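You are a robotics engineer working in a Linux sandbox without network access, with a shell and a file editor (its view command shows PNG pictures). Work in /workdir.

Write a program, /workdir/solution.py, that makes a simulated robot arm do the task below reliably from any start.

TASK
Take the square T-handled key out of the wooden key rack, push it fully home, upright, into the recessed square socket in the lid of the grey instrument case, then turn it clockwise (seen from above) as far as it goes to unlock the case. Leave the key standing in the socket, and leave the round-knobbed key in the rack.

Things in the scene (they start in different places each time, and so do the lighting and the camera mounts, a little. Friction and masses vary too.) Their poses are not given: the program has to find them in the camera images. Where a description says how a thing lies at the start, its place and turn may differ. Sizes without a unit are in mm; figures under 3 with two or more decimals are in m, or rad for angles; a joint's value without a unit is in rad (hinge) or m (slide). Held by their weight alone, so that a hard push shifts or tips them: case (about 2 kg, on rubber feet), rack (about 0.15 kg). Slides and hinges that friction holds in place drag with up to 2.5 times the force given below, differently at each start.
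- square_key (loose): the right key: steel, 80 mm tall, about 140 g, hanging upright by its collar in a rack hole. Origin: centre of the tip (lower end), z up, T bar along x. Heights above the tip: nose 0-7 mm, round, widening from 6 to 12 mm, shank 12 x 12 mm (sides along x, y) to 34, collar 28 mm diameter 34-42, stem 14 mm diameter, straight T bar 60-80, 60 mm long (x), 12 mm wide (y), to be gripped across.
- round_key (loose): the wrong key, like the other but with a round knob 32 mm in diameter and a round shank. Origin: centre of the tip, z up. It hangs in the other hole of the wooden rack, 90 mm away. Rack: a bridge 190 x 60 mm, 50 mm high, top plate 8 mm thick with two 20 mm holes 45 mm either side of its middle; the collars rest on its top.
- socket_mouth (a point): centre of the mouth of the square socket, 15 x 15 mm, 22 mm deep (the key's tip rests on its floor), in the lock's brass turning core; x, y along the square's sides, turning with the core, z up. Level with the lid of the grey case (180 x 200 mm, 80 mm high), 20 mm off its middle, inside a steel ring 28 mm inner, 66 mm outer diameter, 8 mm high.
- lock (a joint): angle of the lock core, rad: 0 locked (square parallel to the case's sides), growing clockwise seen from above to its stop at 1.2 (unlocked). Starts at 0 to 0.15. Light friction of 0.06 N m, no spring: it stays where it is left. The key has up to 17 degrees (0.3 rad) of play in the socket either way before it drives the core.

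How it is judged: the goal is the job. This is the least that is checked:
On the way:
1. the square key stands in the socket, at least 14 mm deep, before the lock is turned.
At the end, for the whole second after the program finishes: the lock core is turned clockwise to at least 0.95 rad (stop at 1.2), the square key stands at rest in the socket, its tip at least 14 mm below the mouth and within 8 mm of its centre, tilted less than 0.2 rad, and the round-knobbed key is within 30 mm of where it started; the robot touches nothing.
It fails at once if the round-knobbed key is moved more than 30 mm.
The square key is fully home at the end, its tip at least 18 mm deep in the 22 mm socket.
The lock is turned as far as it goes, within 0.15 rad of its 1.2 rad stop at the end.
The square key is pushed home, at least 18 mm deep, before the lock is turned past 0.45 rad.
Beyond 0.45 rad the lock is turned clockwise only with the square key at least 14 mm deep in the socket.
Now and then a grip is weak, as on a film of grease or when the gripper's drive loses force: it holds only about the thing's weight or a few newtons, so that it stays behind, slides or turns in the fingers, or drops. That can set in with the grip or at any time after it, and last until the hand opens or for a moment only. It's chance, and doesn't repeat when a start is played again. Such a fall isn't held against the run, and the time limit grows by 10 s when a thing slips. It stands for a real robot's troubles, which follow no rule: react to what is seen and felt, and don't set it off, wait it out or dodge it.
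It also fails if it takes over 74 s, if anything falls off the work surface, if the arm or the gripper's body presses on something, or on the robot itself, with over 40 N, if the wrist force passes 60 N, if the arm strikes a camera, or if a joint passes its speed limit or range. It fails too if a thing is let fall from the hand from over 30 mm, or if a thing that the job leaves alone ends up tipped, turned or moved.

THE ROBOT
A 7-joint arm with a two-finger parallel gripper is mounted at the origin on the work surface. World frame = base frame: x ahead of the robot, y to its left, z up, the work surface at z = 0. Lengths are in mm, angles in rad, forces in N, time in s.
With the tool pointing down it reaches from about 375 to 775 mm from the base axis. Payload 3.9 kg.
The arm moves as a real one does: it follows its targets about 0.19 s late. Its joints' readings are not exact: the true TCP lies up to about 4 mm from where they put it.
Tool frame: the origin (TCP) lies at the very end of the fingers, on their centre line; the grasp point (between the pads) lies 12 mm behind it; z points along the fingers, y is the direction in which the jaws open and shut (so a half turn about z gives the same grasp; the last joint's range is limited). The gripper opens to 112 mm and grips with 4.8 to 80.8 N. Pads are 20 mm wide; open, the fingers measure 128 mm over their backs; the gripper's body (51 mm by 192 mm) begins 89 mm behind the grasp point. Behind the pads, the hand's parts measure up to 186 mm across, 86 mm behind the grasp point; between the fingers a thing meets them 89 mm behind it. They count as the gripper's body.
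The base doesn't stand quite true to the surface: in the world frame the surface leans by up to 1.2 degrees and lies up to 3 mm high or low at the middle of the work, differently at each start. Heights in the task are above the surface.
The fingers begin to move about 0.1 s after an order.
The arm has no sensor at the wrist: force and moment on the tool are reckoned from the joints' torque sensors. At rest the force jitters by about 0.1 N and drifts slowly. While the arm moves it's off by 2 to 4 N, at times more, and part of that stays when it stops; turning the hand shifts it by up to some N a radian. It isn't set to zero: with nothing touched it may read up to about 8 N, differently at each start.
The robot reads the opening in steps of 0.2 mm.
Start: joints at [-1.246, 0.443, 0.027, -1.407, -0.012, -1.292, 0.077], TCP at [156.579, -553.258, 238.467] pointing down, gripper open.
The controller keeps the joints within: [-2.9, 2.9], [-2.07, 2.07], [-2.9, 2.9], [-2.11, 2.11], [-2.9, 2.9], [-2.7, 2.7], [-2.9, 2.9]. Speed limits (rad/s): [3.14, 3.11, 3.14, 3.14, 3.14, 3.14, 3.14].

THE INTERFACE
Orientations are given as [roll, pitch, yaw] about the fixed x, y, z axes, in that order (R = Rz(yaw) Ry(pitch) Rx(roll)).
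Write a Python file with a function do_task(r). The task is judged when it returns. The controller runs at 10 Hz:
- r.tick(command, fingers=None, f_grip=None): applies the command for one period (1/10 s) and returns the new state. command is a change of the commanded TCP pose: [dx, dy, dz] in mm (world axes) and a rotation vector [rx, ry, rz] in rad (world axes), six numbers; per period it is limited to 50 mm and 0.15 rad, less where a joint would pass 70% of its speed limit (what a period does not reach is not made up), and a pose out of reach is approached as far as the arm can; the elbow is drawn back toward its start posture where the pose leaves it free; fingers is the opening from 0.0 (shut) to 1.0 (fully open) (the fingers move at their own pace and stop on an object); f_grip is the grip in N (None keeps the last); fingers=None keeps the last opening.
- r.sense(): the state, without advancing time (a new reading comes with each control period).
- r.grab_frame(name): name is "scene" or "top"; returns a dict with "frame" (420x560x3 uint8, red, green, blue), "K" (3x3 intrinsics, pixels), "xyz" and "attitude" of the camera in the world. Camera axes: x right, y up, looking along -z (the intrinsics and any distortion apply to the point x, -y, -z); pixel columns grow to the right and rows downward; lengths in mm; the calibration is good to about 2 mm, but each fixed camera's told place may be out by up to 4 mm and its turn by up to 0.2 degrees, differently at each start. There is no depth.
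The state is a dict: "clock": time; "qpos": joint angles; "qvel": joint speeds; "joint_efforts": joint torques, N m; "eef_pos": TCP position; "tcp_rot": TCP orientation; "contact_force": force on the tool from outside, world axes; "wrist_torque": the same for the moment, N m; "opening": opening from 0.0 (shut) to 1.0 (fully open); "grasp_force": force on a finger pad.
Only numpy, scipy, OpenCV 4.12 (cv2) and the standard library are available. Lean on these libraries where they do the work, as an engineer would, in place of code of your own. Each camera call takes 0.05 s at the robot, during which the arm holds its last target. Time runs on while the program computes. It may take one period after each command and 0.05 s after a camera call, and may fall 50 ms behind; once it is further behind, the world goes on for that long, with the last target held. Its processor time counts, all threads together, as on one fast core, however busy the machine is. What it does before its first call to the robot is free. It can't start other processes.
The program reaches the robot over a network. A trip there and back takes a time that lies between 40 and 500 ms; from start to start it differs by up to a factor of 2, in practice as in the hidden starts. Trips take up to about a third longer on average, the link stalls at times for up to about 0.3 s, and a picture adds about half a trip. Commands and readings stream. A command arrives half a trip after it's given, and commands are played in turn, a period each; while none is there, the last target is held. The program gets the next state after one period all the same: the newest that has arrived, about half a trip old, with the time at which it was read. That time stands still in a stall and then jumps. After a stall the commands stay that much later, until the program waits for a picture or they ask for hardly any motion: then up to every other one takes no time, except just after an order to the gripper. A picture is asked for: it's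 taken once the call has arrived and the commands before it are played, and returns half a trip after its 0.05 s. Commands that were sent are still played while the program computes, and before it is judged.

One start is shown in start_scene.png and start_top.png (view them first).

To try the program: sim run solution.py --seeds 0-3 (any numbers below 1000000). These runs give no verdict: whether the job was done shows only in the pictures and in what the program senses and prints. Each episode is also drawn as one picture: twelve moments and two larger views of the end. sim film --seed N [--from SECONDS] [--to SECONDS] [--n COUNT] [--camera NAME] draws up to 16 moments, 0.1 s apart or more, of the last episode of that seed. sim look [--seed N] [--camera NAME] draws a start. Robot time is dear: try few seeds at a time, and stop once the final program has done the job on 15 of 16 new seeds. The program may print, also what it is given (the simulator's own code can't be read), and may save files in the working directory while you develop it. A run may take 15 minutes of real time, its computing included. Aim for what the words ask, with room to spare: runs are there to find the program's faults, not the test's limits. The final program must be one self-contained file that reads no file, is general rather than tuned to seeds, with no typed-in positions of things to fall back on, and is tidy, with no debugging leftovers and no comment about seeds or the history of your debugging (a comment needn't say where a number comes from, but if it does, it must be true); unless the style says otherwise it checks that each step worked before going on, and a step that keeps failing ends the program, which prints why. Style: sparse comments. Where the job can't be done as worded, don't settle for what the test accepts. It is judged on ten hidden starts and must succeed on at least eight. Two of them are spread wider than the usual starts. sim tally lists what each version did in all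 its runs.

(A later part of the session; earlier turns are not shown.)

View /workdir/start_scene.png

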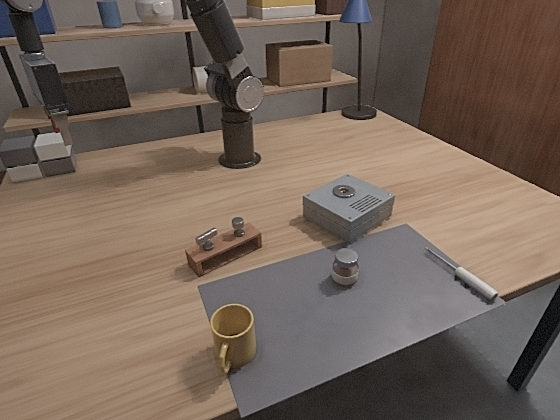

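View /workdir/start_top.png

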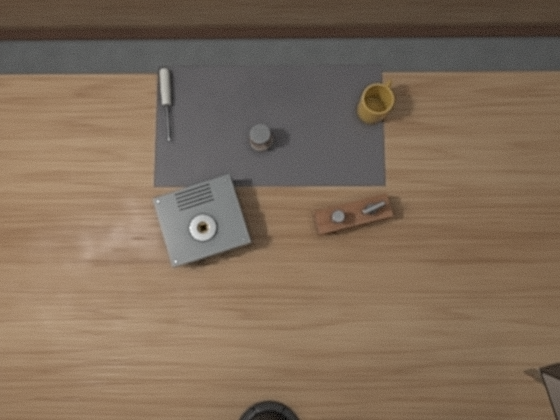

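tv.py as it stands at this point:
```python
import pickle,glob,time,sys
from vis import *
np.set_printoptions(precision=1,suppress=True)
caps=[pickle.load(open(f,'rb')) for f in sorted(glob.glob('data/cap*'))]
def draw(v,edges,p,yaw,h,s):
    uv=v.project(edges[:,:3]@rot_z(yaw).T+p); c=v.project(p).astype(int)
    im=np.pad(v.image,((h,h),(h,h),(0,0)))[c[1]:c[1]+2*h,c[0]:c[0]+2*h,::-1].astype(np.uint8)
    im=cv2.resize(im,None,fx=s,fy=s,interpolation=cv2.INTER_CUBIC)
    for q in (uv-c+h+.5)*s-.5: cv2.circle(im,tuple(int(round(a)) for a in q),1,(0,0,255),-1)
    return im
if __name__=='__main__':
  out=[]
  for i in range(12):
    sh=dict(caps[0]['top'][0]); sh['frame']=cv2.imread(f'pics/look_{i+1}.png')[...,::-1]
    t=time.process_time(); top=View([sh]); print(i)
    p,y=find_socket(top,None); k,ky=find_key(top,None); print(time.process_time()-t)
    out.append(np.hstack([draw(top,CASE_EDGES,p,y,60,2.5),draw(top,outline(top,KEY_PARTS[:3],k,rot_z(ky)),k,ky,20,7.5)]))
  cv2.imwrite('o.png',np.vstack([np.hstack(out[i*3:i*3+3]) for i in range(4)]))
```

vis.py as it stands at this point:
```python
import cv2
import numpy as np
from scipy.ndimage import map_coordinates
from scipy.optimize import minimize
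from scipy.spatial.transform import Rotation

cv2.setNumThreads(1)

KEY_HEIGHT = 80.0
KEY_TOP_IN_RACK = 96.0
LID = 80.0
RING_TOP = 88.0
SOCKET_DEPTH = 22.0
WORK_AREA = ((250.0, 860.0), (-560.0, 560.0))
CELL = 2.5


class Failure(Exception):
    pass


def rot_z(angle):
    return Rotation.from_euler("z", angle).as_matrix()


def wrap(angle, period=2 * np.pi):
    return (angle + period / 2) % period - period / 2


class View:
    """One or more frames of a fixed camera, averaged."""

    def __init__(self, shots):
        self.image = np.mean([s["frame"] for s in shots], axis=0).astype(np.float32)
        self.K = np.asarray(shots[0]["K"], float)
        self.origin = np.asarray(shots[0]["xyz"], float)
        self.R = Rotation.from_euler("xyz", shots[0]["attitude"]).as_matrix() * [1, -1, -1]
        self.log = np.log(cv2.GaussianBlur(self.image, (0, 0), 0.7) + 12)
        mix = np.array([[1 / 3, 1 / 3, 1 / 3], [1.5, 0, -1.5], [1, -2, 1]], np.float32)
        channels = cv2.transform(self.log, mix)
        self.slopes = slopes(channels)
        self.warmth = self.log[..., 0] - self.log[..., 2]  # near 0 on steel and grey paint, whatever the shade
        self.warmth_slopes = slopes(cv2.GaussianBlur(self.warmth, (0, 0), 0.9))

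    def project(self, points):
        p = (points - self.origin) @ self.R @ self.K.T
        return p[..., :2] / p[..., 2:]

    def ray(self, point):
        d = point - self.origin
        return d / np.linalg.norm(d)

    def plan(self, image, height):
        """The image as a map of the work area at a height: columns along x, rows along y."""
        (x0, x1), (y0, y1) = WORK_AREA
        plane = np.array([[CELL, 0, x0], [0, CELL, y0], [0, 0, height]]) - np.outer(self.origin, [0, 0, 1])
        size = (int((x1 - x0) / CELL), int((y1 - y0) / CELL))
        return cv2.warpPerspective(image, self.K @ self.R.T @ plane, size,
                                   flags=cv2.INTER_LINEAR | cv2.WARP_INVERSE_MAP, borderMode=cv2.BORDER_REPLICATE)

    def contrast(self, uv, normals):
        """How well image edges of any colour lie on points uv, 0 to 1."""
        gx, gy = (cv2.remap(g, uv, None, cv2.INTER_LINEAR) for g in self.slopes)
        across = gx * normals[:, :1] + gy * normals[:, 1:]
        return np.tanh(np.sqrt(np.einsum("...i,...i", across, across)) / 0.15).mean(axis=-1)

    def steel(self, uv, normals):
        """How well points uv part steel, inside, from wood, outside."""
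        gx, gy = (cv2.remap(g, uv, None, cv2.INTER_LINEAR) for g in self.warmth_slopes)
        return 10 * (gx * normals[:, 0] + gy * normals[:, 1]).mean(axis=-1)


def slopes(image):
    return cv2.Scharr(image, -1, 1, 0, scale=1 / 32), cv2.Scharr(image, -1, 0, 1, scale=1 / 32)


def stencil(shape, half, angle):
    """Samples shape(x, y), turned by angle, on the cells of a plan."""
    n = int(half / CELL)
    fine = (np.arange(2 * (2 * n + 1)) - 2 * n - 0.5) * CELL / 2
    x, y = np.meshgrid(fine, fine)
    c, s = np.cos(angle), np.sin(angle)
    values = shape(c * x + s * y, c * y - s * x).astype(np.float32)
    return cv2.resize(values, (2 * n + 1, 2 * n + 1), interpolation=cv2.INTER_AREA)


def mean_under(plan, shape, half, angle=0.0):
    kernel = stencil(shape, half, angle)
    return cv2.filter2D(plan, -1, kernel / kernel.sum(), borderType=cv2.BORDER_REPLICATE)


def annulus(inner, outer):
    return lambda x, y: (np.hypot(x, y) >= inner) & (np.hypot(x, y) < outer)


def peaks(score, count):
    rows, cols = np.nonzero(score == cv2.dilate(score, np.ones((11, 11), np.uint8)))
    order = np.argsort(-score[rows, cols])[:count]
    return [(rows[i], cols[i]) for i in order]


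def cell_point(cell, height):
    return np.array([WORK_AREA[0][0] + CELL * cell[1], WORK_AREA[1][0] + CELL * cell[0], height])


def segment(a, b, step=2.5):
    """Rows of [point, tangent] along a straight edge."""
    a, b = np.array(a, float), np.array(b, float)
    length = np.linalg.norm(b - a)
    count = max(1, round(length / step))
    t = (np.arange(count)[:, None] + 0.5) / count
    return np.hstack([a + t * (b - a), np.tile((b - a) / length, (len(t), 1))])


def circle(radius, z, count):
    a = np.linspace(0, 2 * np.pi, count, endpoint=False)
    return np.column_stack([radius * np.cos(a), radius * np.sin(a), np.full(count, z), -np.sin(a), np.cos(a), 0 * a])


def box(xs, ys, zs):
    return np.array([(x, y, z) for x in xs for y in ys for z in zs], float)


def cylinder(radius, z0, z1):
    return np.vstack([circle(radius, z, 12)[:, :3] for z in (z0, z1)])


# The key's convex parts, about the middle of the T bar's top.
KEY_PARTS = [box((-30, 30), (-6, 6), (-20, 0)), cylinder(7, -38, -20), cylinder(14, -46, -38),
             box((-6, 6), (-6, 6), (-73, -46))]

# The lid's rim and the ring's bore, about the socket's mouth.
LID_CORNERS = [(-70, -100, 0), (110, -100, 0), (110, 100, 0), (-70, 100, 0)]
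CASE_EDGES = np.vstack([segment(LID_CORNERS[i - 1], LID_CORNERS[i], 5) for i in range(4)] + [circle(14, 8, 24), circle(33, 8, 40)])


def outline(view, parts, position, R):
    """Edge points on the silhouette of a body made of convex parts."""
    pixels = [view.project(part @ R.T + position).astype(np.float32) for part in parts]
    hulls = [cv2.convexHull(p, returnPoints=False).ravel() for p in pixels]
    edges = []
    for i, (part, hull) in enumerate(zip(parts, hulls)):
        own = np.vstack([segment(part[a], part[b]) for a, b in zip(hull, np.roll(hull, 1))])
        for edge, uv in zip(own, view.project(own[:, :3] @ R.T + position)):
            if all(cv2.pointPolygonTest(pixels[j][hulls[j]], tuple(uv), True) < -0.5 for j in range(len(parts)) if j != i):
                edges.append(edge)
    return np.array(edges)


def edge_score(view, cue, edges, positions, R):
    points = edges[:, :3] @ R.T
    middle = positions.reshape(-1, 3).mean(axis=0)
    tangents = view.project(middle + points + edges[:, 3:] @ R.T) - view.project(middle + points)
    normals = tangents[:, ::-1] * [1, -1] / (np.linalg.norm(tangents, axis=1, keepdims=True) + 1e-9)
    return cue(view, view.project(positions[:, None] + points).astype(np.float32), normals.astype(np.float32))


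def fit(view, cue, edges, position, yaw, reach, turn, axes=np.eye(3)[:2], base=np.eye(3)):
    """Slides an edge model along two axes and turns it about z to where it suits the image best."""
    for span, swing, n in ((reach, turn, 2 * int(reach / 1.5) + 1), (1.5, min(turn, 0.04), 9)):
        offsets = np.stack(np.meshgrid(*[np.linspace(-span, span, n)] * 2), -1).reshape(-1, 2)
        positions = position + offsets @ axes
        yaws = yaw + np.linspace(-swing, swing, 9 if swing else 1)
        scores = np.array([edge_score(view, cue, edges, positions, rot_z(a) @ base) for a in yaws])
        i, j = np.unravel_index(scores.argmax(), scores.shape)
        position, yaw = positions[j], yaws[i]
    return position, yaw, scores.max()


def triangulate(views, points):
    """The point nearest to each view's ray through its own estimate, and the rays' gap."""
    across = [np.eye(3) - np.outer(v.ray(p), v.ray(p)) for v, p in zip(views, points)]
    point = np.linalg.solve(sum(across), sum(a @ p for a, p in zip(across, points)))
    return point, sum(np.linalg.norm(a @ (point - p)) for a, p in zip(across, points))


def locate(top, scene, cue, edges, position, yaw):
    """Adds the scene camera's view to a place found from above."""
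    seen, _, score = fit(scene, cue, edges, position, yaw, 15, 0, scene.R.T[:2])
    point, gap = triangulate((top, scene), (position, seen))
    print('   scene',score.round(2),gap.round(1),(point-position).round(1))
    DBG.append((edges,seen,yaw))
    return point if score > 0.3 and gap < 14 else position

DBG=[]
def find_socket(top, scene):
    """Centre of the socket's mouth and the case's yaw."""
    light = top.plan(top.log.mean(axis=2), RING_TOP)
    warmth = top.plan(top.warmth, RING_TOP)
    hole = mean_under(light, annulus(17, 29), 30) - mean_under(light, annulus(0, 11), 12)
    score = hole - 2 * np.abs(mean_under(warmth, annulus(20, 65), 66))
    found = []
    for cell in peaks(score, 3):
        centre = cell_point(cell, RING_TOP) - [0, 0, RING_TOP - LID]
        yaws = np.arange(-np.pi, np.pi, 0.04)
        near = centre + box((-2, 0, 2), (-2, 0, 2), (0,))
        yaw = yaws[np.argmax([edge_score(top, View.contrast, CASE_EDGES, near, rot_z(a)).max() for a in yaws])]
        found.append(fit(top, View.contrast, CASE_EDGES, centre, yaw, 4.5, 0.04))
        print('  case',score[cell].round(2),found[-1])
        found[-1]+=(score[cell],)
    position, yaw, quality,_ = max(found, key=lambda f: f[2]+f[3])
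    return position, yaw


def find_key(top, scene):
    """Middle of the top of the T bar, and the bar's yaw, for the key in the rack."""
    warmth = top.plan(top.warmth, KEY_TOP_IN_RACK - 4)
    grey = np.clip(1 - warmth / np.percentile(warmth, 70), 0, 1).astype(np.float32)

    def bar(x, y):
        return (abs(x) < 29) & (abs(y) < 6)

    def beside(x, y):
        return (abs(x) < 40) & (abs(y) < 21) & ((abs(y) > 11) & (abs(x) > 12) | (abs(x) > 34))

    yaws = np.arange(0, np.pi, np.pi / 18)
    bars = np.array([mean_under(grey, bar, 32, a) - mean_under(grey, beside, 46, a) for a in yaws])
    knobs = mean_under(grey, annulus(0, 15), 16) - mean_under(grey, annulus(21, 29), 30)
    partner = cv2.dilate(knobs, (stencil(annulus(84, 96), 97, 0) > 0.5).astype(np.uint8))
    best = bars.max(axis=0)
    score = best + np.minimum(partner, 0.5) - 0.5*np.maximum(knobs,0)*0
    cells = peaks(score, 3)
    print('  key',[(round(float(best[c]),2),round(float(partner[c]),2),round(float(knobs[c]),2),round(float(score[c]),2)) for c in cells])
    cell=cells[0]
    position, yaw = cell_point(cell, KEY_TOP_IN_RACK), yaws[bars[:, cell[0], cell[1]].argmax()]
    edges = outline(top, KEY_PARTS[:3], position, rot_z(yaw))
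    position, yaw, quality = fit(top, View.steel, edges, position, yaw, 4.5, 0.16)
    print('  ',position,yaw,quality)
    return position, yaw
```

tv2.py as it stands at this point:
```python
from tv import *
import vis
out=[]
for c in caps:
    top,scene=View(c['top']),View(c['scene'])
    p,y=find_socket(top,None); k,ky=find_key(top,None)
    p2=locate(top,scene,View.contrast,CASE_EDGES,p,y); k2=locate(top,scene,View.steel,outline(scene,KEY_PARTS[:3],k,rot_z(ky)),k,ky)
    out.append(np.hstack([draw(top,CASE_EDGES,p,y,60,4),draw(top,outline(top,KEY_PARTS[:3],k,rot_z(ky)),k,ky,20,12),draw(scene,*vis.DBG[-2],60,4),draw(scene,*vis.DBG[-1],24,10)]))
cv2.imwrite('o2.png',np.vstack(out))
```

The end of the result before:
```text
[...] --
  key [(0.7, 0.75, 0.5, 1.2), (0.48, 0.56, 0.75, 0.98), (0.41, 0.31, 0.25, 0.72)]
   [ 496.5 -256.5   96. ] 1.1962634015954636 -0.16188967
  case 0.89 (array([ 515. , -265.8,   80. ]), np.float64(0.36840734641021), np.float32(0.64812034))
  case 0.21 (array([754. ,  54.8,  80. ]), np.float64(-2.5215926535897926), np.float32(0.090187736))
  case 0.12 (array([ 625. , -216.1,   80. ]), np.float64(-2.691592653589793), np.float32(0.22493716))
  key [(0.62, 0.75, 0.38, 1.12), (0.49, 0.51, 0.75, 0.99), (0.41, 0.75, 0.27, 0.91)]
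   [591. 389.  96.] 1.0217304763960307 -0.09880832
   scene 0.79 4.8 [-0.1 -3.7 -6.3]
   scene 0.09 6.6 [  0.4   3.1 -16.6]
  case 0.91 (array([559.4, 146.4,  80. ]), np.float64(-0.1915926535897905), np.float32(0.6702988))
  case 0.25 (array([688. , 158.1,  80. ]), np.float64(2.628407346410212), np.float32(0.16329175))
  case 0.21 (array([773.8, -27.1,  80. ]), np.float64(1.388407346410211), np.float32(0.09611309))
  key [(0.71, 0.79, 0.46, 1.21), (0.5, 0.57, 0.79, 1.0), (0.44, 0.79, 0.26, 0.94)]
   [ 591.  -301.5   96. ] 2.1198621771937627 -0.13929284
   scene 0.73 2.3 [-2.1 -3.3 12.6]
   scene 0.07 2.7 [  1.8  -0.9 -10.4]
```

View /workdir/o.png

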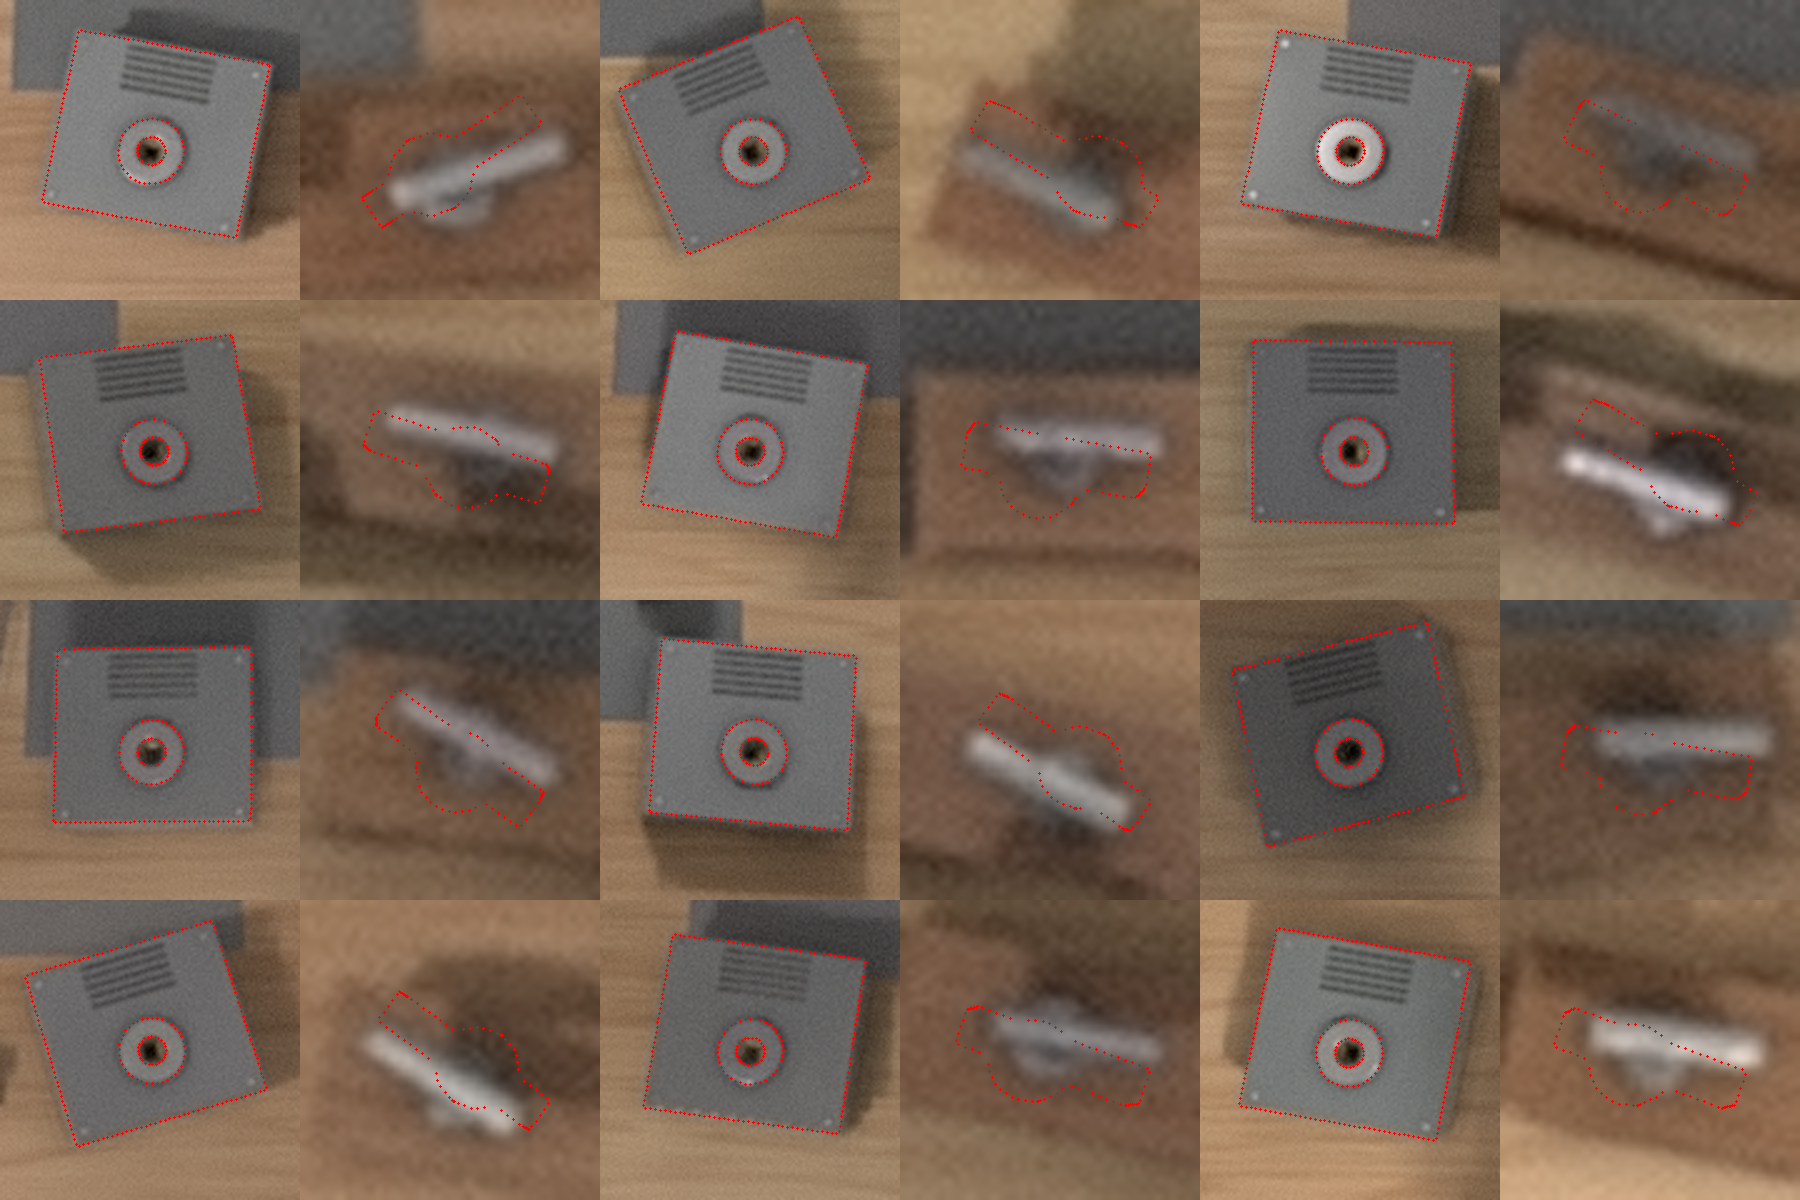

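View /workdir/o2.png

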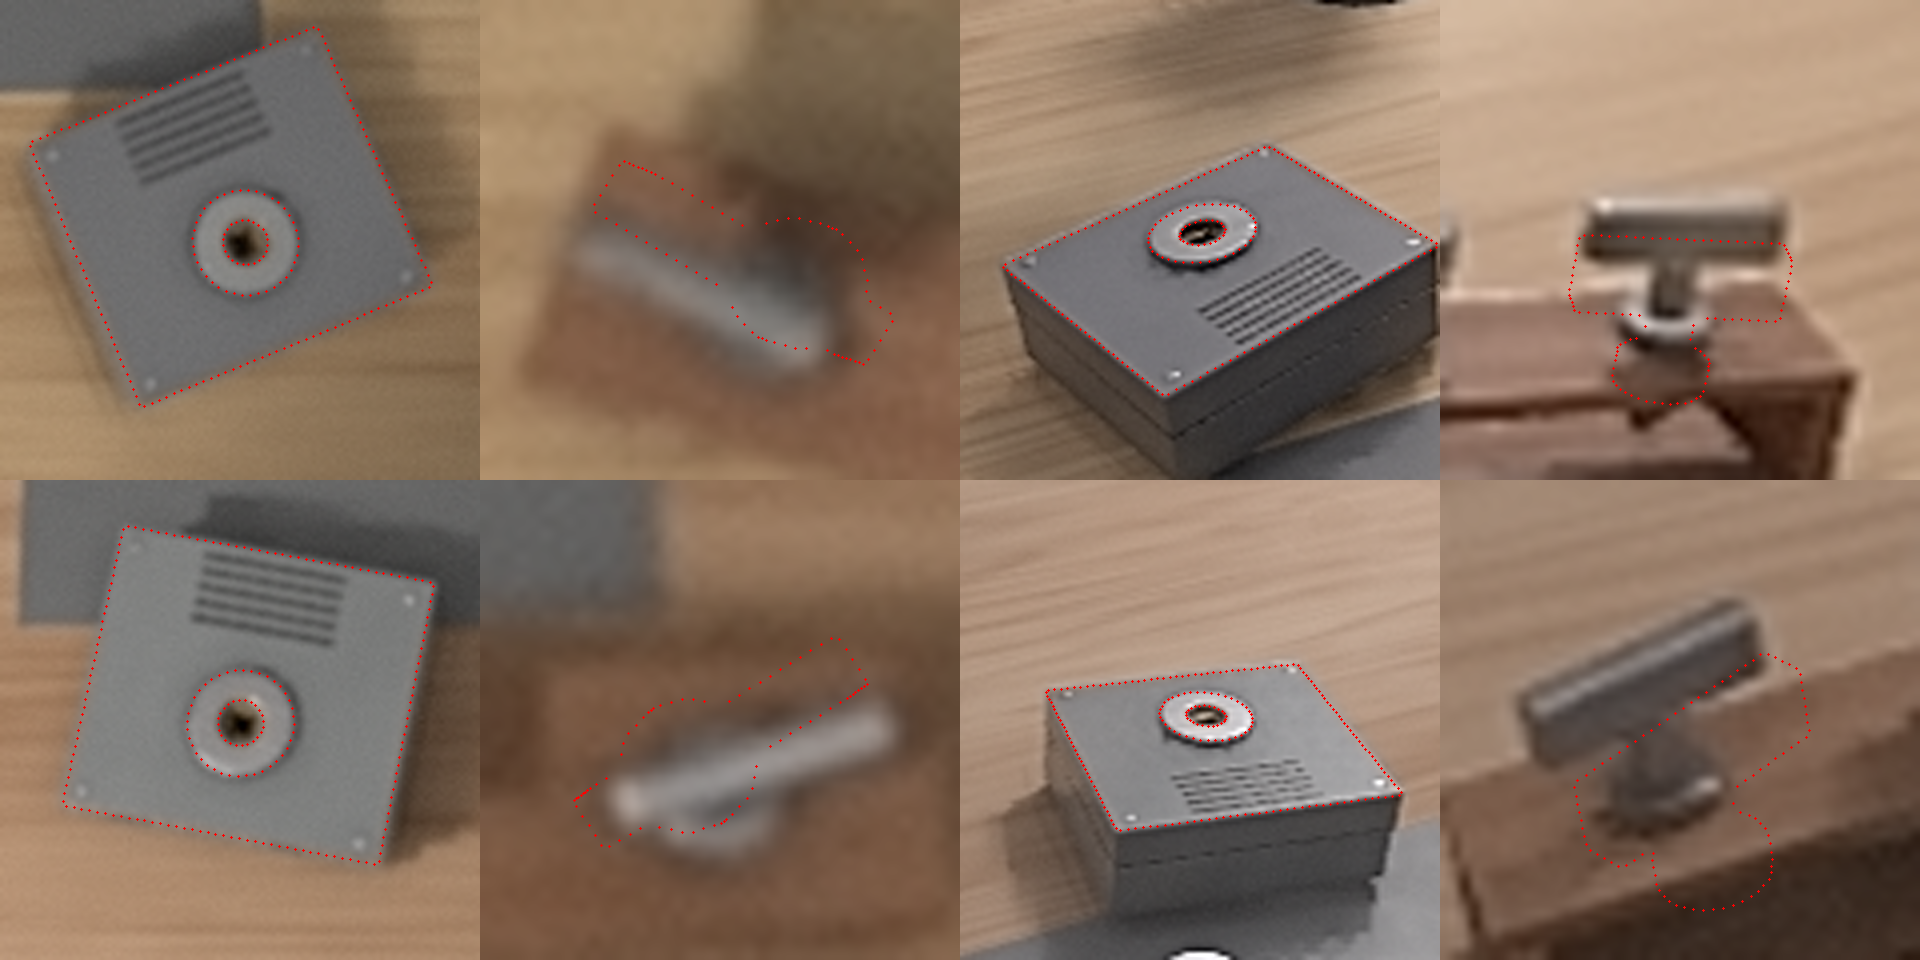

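```bash
cd /workdir; sed -i 's/cv2.convexHull(p, returnPoints=False)/cv2.convexHull(p, clockwise=False, returnPoints=False)/' vis.py; python3 - <<'E'
s=open('vis.py').read()
s=s.replace("* [1, -1] / (np.linalg","* [1, -1] / (np.linalg")
s=s.replace("    edges = []\n","    hulls = [h if cv2.contourArea(p[h], True) > 0 else h[::-1] for p, h in zip(pixels, hulls)]\n    edges = []\n")
s=s.replace("clockwise=False, ","").replace("zip(hull, np.roll(hull, 1))","zip(hull, np.roll(hull, -1))").replace("np.maximum(knobs,0)*0","np.maximum(knobs,0)")
open('vis.py','w').write(s)
E
python3 tv.py | grep -A1 key;python3 tv2.py
```

View /workdir/o.png

View /workdir/o2.png

```text
  key [(0.69, 0.8, 0.41, 0.98), (0.44, 0.8, 0.24, 0.82), (0.41, 0.62, 0.26, 0.78)]
   [ 582.1 -299.9   96. ] 1.8498621771937624 0.7882885
--
  key [(0.6, 0.75, 0.34, 0.93), (0.39, 0.75, 0.22, 0.78), (0.39, 0.66, 0.23, 0.77)]
   [586.1 398.6  96. ] 1.1217304763960305 0.58711976
--
  key [(0.55, 0.72, 0.33, 0.88), (0.33, 0.54, 0.18, 0.74), (0.29, 0.5, 0.1, 0.74)]
   [ 597.6 -199.6   96. ] 1.2517304763960306 0.59271246
--
  key [(0.64, 0.7, 0.46, 0.91), (0.39, 0.51, 0.29, 0.75), (0.27, 0.52, 0.13, 0.71)]
   [559.   72.1  96. ] 1.3262634015954635 0.56100714
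--
  key [(0.61, 0.71, 0.38, 0.92), (0.4, 0.48, 0.22, 0.78), (0.38, 0.51, 0.23, 0.77)]
   [ 644.4 -227.1   96. ] 1.5007963267948965 0.6078731
--
  key [(0.74, 0.77, 0.46, 1.01), (0.44, 0.65, 0.33, 0.78), (0.33, 0.42, 0.05, 0.72)]
   [529.2 278.6  96. ] 1.2217304763960306 0.5935924
--
  key [(0.6, 0.66, 0.45, 0.88), (0.37, 0.64, 0.21, 0.77), (0.25, 0.57, 0.08, 0.71)]
   [596.1 -71.1  96. ] 1.0571975511965976 0.60975766
--
  key [(0.68, 0.74, 0.48, 0.94), (0.39, 0.56, 0.28, 0.75), (0.37, 0.51, 0.28, 0.73)]
   [487.1 159.6  96. ] 1.0971975511965977 0.61707866
--
  key [(0.7, 0.83, 0.43, 0.99), (0.4, 0.52, 0.23, 0.79), (0.39, 0.6, 0.26, 0.76)]
   [ 574.6 -235.    96. ] 1.5507963267948965 0.6789174
--
  key [(0.7, 0.73, 0.5, 0.95), (0.34, 0.54, 0.17, 0.75), (0.34, 0.5, 0.2, 0.74)]
   [512.5 133.2  96. ] 1.0071975511965976 0.6423584
--
  key [(0.7, 0.8, 0.5, 0.95), (0.49, 0.62, 0.4, 0.79), (0.47, 0.45, 0.3, 0.77)]
   [ 480.8 -302.1   96. ] 1.3662634015954636 0.6653501
--
  key [(0.69, 0.75, 0.46, 0.96), (0.35, 0.54, 0.21, 0.75), (0.32, 0.39, 0.07, 0.67)]
   [ 502.1 -265.8   96. ] 1.3962634015954636 0.80594134
  case 0.89 (array([ 515. , -265.8,   80. ]), np.float64(0.36840734641021), np.float32(0.64812034))
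  case 0.21 (array([754. ,  54.8,  80. ]), np.float64(-2.5215926535897926), np.float32(0.090187736))
  case 0.12 (array([ 625. , -216.1,   80. ]), np.float64(-2.691592653589793), np.float32(0.22493716))
  key [(0.6, 0.75, 0.34, 0.93), (0.39, 0.75, 0.22, 0.78), (0.39, 0.66, 0.22, 0.77)]
   [586.1 398.6  96. ] 1.1217304763960305 0.59025276
   scene 0.79 4.8 [-0.1 -3.7 -6.3]
   scene 0.2 7.0 [-2.4 -3.8  2. ]
  case 0.91 (array([559.4, 146.4,  80. ]), np.float64(-0.1915926535897905), np.float32(0.6702988))
  case 0.25 (array([688. , 158.1,  80. ]), np.float64(2.628407346410212), np.float32(0.16329175))
  case 0.21 (array([773.8, -27.1,  80. ]), np.float64(1.388407346410211), np.float32(0.09611309))
  key [(0.71, 0.79, 0.46, 0.98), (0.44, 0.79, 0.24, 0.82), (0.41, 0.6, 0.26, 0.78)]
   [ 585.8 -307.5   96. ] 1.8698621771937625 0.7880884
   scene 0.73 2.3 [-2.1 -3.3 12.6]
   scene 0.28 1.3 [-1.9  2.  11.8]
```

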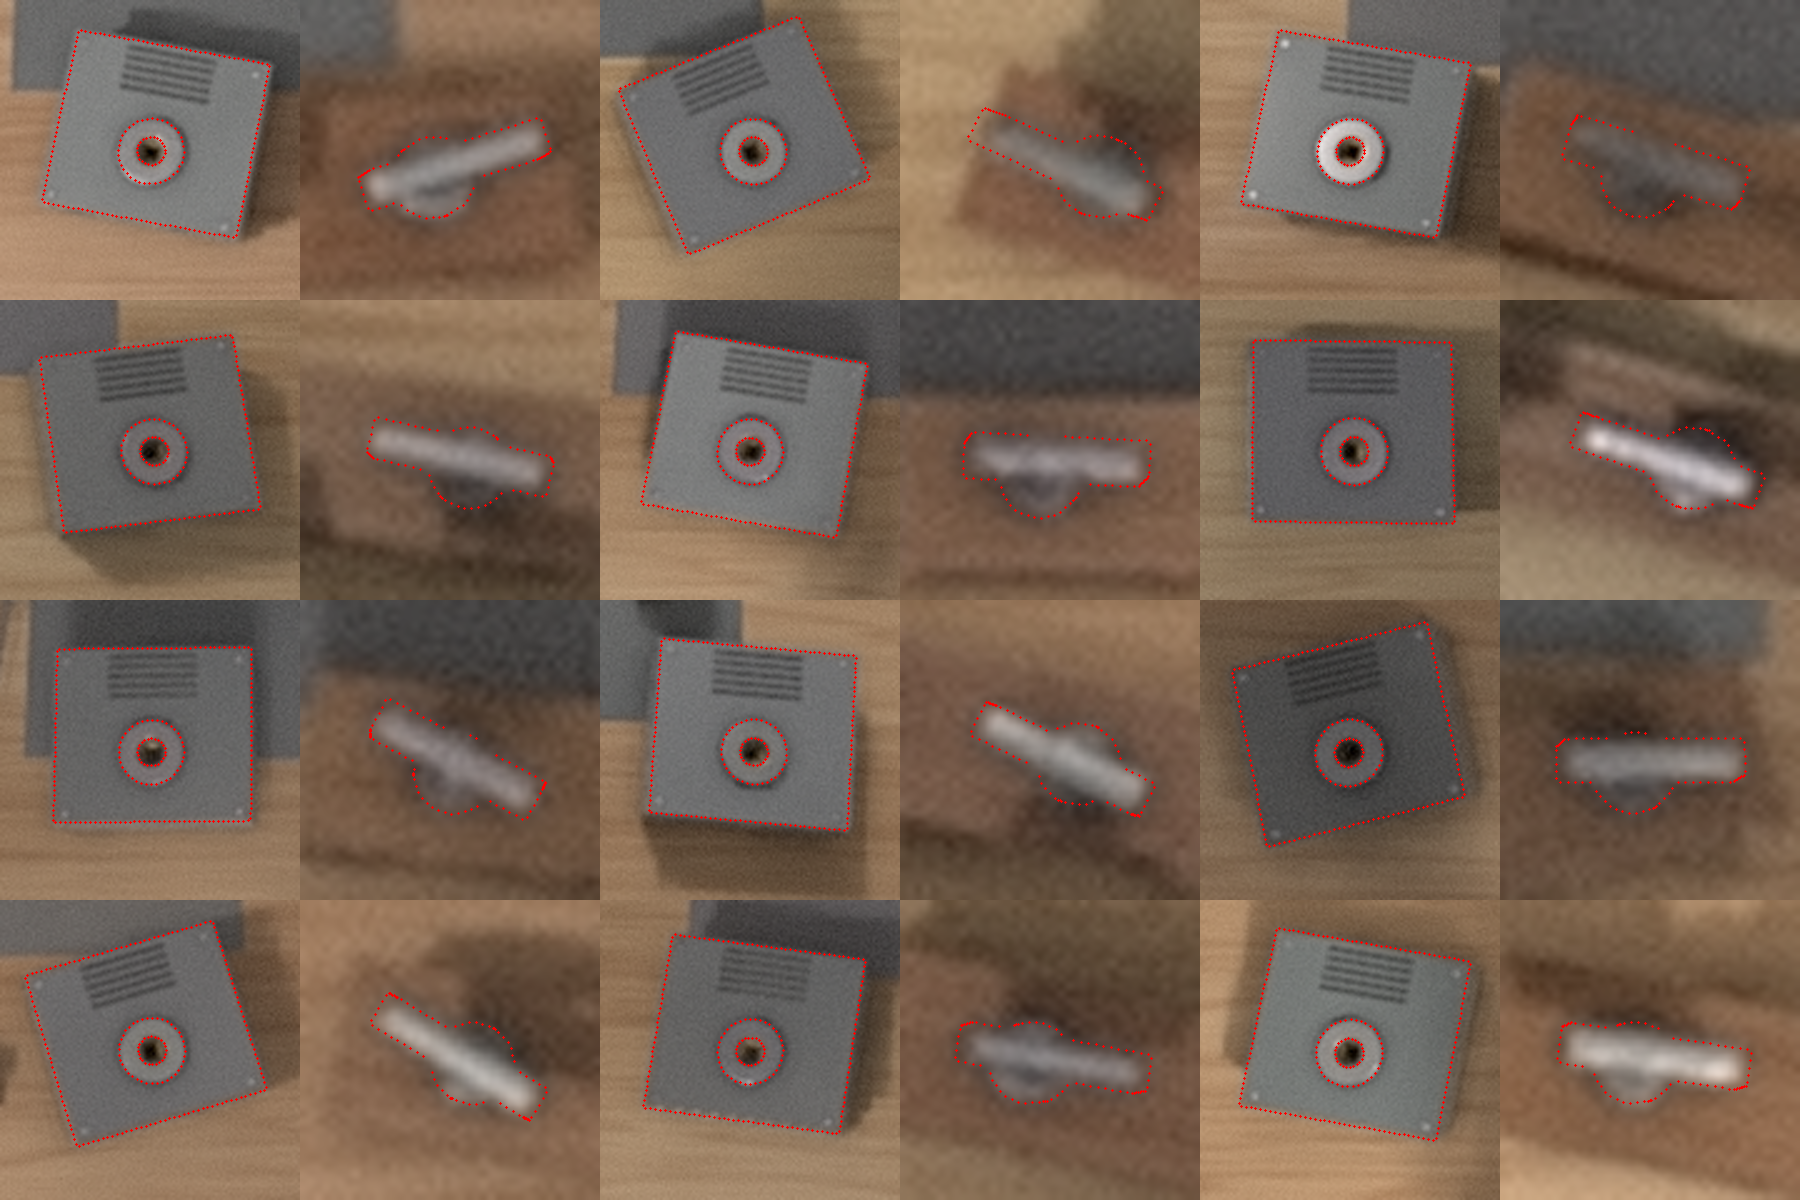

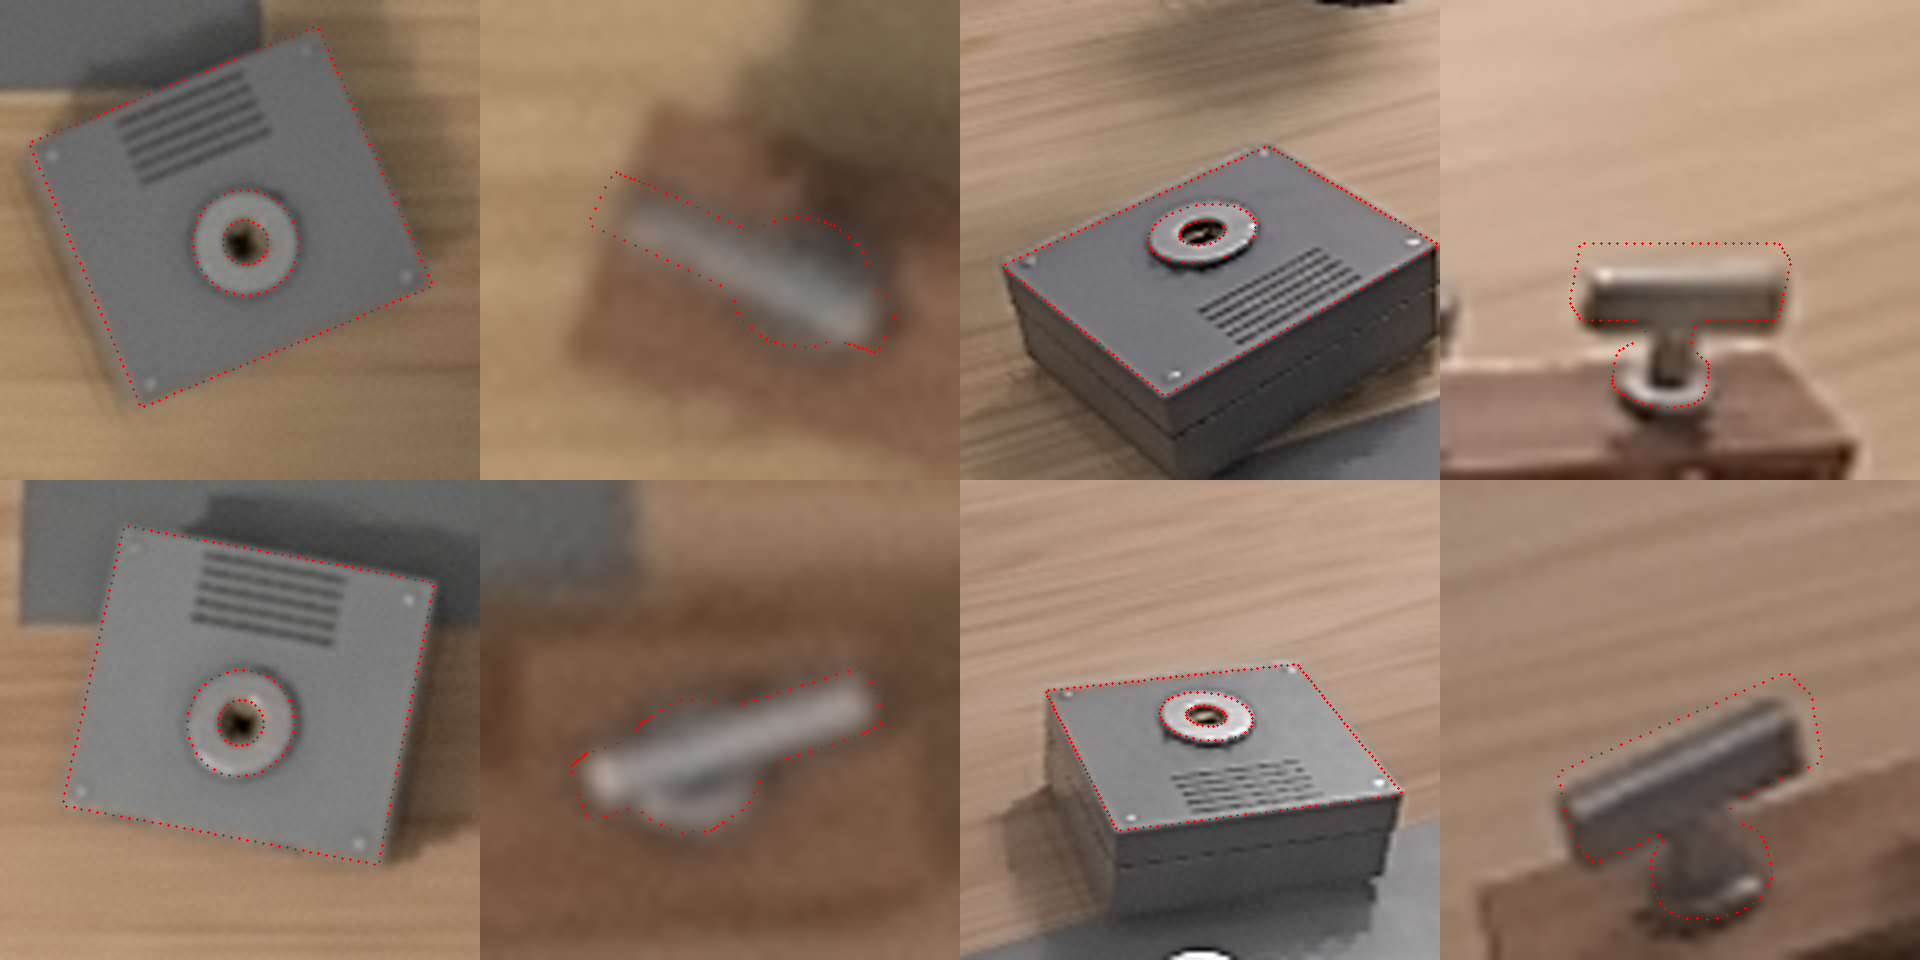

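```bash
cd /workdir; python3 - <<'E'
s=open('vis.py').read()
s=s.replace("KEY_PARTS = [box((-30, 30), (-6, 6), (-20, 0)),","BAR = np.vstack([box((-30, 30), (-3.5, 3.5), (-17.5, -2.5)), box((-27.5, 27.5), (-6, 6), (-17.5, -2.5)),\n                 box((-27.5, 27.5), (-3.5, 3.5), (-20, 0))])\nKEY_PARTS = [BAR,")
open('vis.py','w').write(s)
E
sed -i 's/locate(top,scene,View.steel/locate(top,scene,View.contrast/' tv2.py; python3 tv2.py | grep -v case
cat > logw.py <<'E'

import pickle as _pk, time as _tm
class _Log:
    def __init__(s,r): s.r=r; s.t=[]; s.f=[]
    def tick(s,c,fingers=None,f_grip=None):
        st=s.r.tick(c,fingers,f_grip); s.t.append((np.array(c),fingers,f_grip,st)); return st
    def sense(s): return s.r.sense()
    def grab_frame(s,n):
        f=s.r.grab_frame(n); s.f.append((n,len(s.t),f)); return f
_do=do_task
def do_task(r):
    np.set_printoptions(precision=2,suppress=True)
    L=_Log(r)
    try: _do(L)
    finally:
        n='/workdir/data/run_%d.pkl'%(_tm.time_ns()//1000%10**10); print(n,r.sense()['clock'])
        _pk.dump((L.t,L.f),open(n,'wb'))
E
cat > e1.py <<'E'

class Arm:
    def __init__(s,r):
        s.r=r; s.s=r.sense(); s.p=np.array(s.s['eef_pos']); s.yaw=s.s['tcp_rot'][2]
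    def step(s,d=(0,0,0),dy=0,fingers=None,f=None):
        s.s=s.r.tick([*d,0,0,dy],fingers,f); s.p=s.p+d; s.yaw+=dy
    def move(s,p,yaw=None,v=300,w=1.2,fingers=None):
        d=np.array(p)-s.p; dy=0 if yaw is None else yaw-s.yaw
        n=max(2,int(np.ceil(max(np.linalg.norm(d)/v,abs(dy)/w)*10*1.5)))
        u=np.linspace(0,1,n+1); u=np.diff(3*u*u-2*u**3)
        for a in u: s.step(d*a,dy*a,fingers)
    def wait(s,n,fingers=None,f=None):
        for _ in range(n): s.step(fingers=fingers,f=f)
    def rep(s,m): print(m,s.s['clock'],'cmd',s.p,round(s.yaw,3),'pos',s.s['eef_pos'],s.s['tcp_rot'],'F',s.s['contact_force'],'op',round(s.s['opening']*112,2),s.s['grasp_force'],s.s['qpos'])
    def down(s,zmin,v,th):
        f0=s.s['contact_force'].copy()
        while s.p[2]>zmin and s.s['contact_force'][2]-f0[2]<th: s.step((0,0,-v/10))
def do_task(r):
    a=Arm(r)
    top=View([r.grab_frame('top') for _ in range(2)]); scene=View([r.grab_frame('scene')])
    p,y=find_socket(top,None); k,ky=find_key(top,None)
    p2=locate(top,scene,View.contrast,CASE_EDGES,p,y); k2=locate(top,scene,View.contrast,outline(scene,KEY_PARTS[:3],k,rot_z(ky)),k,ky)
    a.wait(1); a.rep('seen')
    a.move(k+[0,0,40],ky,fingers=0); a.wait(8); a.rep('above'); r.grab_frame('top'); r.grab_frame('scene')
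    a.move(k+[0,0,14]); a.wait(8); a.rep('near')
    a.down(80,4,5); a.rep('hit'); a.wait(8); a.rep('rest'); r.grab_frame('scene')
    z=a.s['eef_pos'][2]
    a.move([k[0],k[1],z+6]); a.wait(8,fingers=36/112); a.rep('open')
    a.move([k[0],k[1],z-17]); a.wait(10); a.rep('down');r.grab_frame('scene')
    for o in np.arange(36,8,-1.): a.wait(1,fingers=o/112,f=10)
    a.wait(8); a.rep('closed'); a.wait(8,0,50); a.rep('hard')
    a.move(a.p+[0,0,100],v=100); a.wait(8); a.rep('lifted'); r.grab_frame('top'); r.grab_frame('scene')
    yy=ky+wrap(y-0.075-ky,np.pi/2)
    a.move([p[0],p[1],a.p[2]],yy); a.move([p[0],p[1],80+63+20]);a.wait(8); a.rep('over'); r.grab_frame('top'); r.grab_frame('scene')
    a.down(110,4,7); a.rep('hit'); a.wait(8); a.rep('rest'); r.grab_frame('scene')
    if a.s['eef_pos'][2]<130:
        a.move(a.p+[0,0,2]); a.wait(8); t0=a.s['wrist_torque'][2]
        for i in range(100):
            a.step(dy=-0.02)
            if abs(a.s['wrist_torque'][2]-t0)>0.6: break
        a.rep('turned'); a.wait(8); a.rep('rest');a.move(a.p,a.yaw+0.15); a.wait(5)
        a.wait(8,0.4); a.move(a.p+[0,0,60]); a.wait(5); r.grab_frame('scene')
E
cat vis.py e1.py logw.py > t.py; sim run t.py --seeds 0
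```

```text
  key [(0.6, 0.75, 0.34, 0.93), (0.39, 0.75, 0.22, 0.78), (0.39, 0.66, 0.22, 0.77)]
   [585.4 397.5  96. ] 1.1417304763960305 0.65865105
   scene 0.79 4.8 [-0.1 -3.7 -6.3]
   scene 0.73 6.3 [-0.9  0.  -7.5]
  key [(0.71, 0.79, 0.46, 0.98), (0.44, 0.79, 0.24, 0.82), (0.41, 0.6, 0.26, 0.78)]
   [ 585.8 -307.5   96. ] 1.8598621771937625 0.83559066
   scene 0.73 2.3 [-2.1 -3.3 12.6]
   scene 0.63 3.3 [-1.4  0.1  7.5]
seed 0: ran (34.85 s, 1.12 s of it while the program computed)
  peaks (forces smoothed over 0.04 s; joint_speed as a share of its limit): {'wrist_N': 14.56, 'joint_speed': 0.27}
  printed:
      case 0.91 (array([559.38, 146.38,  80.  ]), np.float64(-0.1915926535897905), np.float32(0.67062265))
      case 0.25 (array([688.  , 158.12,  80.  ]), np.float64(2.628407346410212), np.float32(0.16337004))
      case 0.21 (array([669.75,  71.5 ,  80.  ]), np.float64(-2.3715926535897927), np.float32(0.18037069))
      key [(0.71, 0.79, 0.46, 0.98), (0.44, 0.79, 0.24, 0.82), (0.41, 0.6, 0.26, 0.78)]
       [ 585.75 -307.5    96.  ] 1.8598621771937625 0.8345889
       scene 0.73 2.3 [-2.1 -3.3 12.6]
       scene 0.63 3.3 [-1.4  0.1  7.5]
    seen 1.8667 cmd [ 156.54 -552.89  237.84] -1.295 pos [ 156.58 -552.89  237.85] [-3.14  0.   -1.29] F [ 2.04  1.46 -2.41] op 112.0 0.0 [-1.25  0.44  0.03 -1.41 -0.01 -1.29  0.08]
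    above 6.675 cmd [ 585.75 -307.5   136.  ] 1.86 pos [ 585.19 -307.81  136.68] [-3.14 -0.    1.86] F [-0.64 -9.46 -3.49] op 0.47 0.0 [-0.65  0.65  0.37 -1.34 -0.24 -1.19 -2.11]
    near 8.2583 cmd [ 585.75 -307.5   110.  ] 1.86 pos [ 583.93 -306.85  109.33] [-3.14 -0.    1.86] F [ -0.75 -10.15  -2.57] op 0.47 0.0 [-0.58  0.69  0.27 -1.35 -0.19 -1.14 -2.15]
    hit 12.1583 cmd [ 585.75 -307.5    94.4 ] 1.86 pos [ 585.88 -307.92   97.29] [3.14 0.   1.86] F [-1.96 -9.2   4.18] op 0.47 3.708685050951317 [-0.49  0.72  0.11 -1.32 -0.08 -1.11 -2.23]
    rest 12.9583 cmd [ 585.75 -307.5    94.4 ] 1.86 pos [ 586.02 -308.01   97.23] [3.14 0.   1.86] F [-3.27 -7.79 10.87] op 0.47 6.968662412837148 [-0.48  0.72  0.1  -1.32 -0.07 -1.11 -2.23]
    open 14.225 cmd [ 585.75 -307.5   103.23] 1.86 pos [ 585.75 -307.84  102.96] [-3.14 -0.    1.86] F [-1.6  -9.63 -2.94] op 35.99 0.0 [-0.48  0.72  0.09 -1.31 -0.07 -1.12 -2.24]
    down 15.425 cmd [ 585.75 -307.5    80.23] 1.86 pos [ 585.83 -307.87   80.97] [3.14 0.   1.86] F [ -1.24 -11.29  -2.59] op 35.99 0.0 [-0.47  0.74  0.08 -1.33 -0.06 -1.08 -2.24]
    closed 19.3167 cmd [ 585.75 -307.5    80.23] 1.86 pos [ 586.06 -307.81   80.97] [3.14 0.   1.86] F [ -1.65 -12.16  -5.42] op 11.84 9.990965276956558 [-0.47  0.74  0.07 -1.32 -0.05 -1.08 -2.25]
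    hard 20.1167 cmd [ 585.75 -307.5    80.23] 1.86 pos [ 585.95 -307.77   80.8 ] [ 3.14 -0.    1.86] F [ -1.07 -11.14  -2.43] op 11.6 49.99453246593475 [-0.46  0.74  0.07 -1.32 -0.05 -1.08 -2.25]
    lifted 22.4083 cmd [ 585.75 -307.5   180.23] 1.86 pos [ 585.83 -307.61  180.7 ] [ 3.14 -0.    1.86] F [-0.91 -9.04 -4.41] op 11.6 49.990383982658386 [-0.47  0.66  0.08 -1.21 -0.05 -1.28 -2.25]
    over 26.3083 cmd [559.38 146.38 163.  ] 1.304 pos [559.65 145.9  164.18] [ 3.14 -0.    1.3 ] F [-4.21 -9.85 -4.66] op 11.6 49.99073088169098 [ 0.32  0.51  0.01 -1.51 -0.   -1.12 -0.98]
    hit 32.3 cmd [559.38 146.38 141.4 ] 1.304 pos [559.09 145.83 144.38] [-3.14  0.    1.3 ] F [-7.31 -7.95  2.91] op 11.6 50.05333364009857 [ 0.31  0.53  0.01 -1.53 -0.01 -1.08 -0.98]
    rest 33.1083 cmd [559.38 146.38 141.4 ] 1.304 pos [558.84 145.74 142.89] [-3.14  0.    1.3 ] F [-10.34  -8.72   9.43] op 11.6 50.11242985725403 [ 0.31  0.53  0.01 -1.54 -0.01 -1.08 -0.98]
    /workdir/data/run_6505673470.pkl 33.4083
seed 0 drawn, picture: /workdir/pics/film_3_0.png
1 run
```

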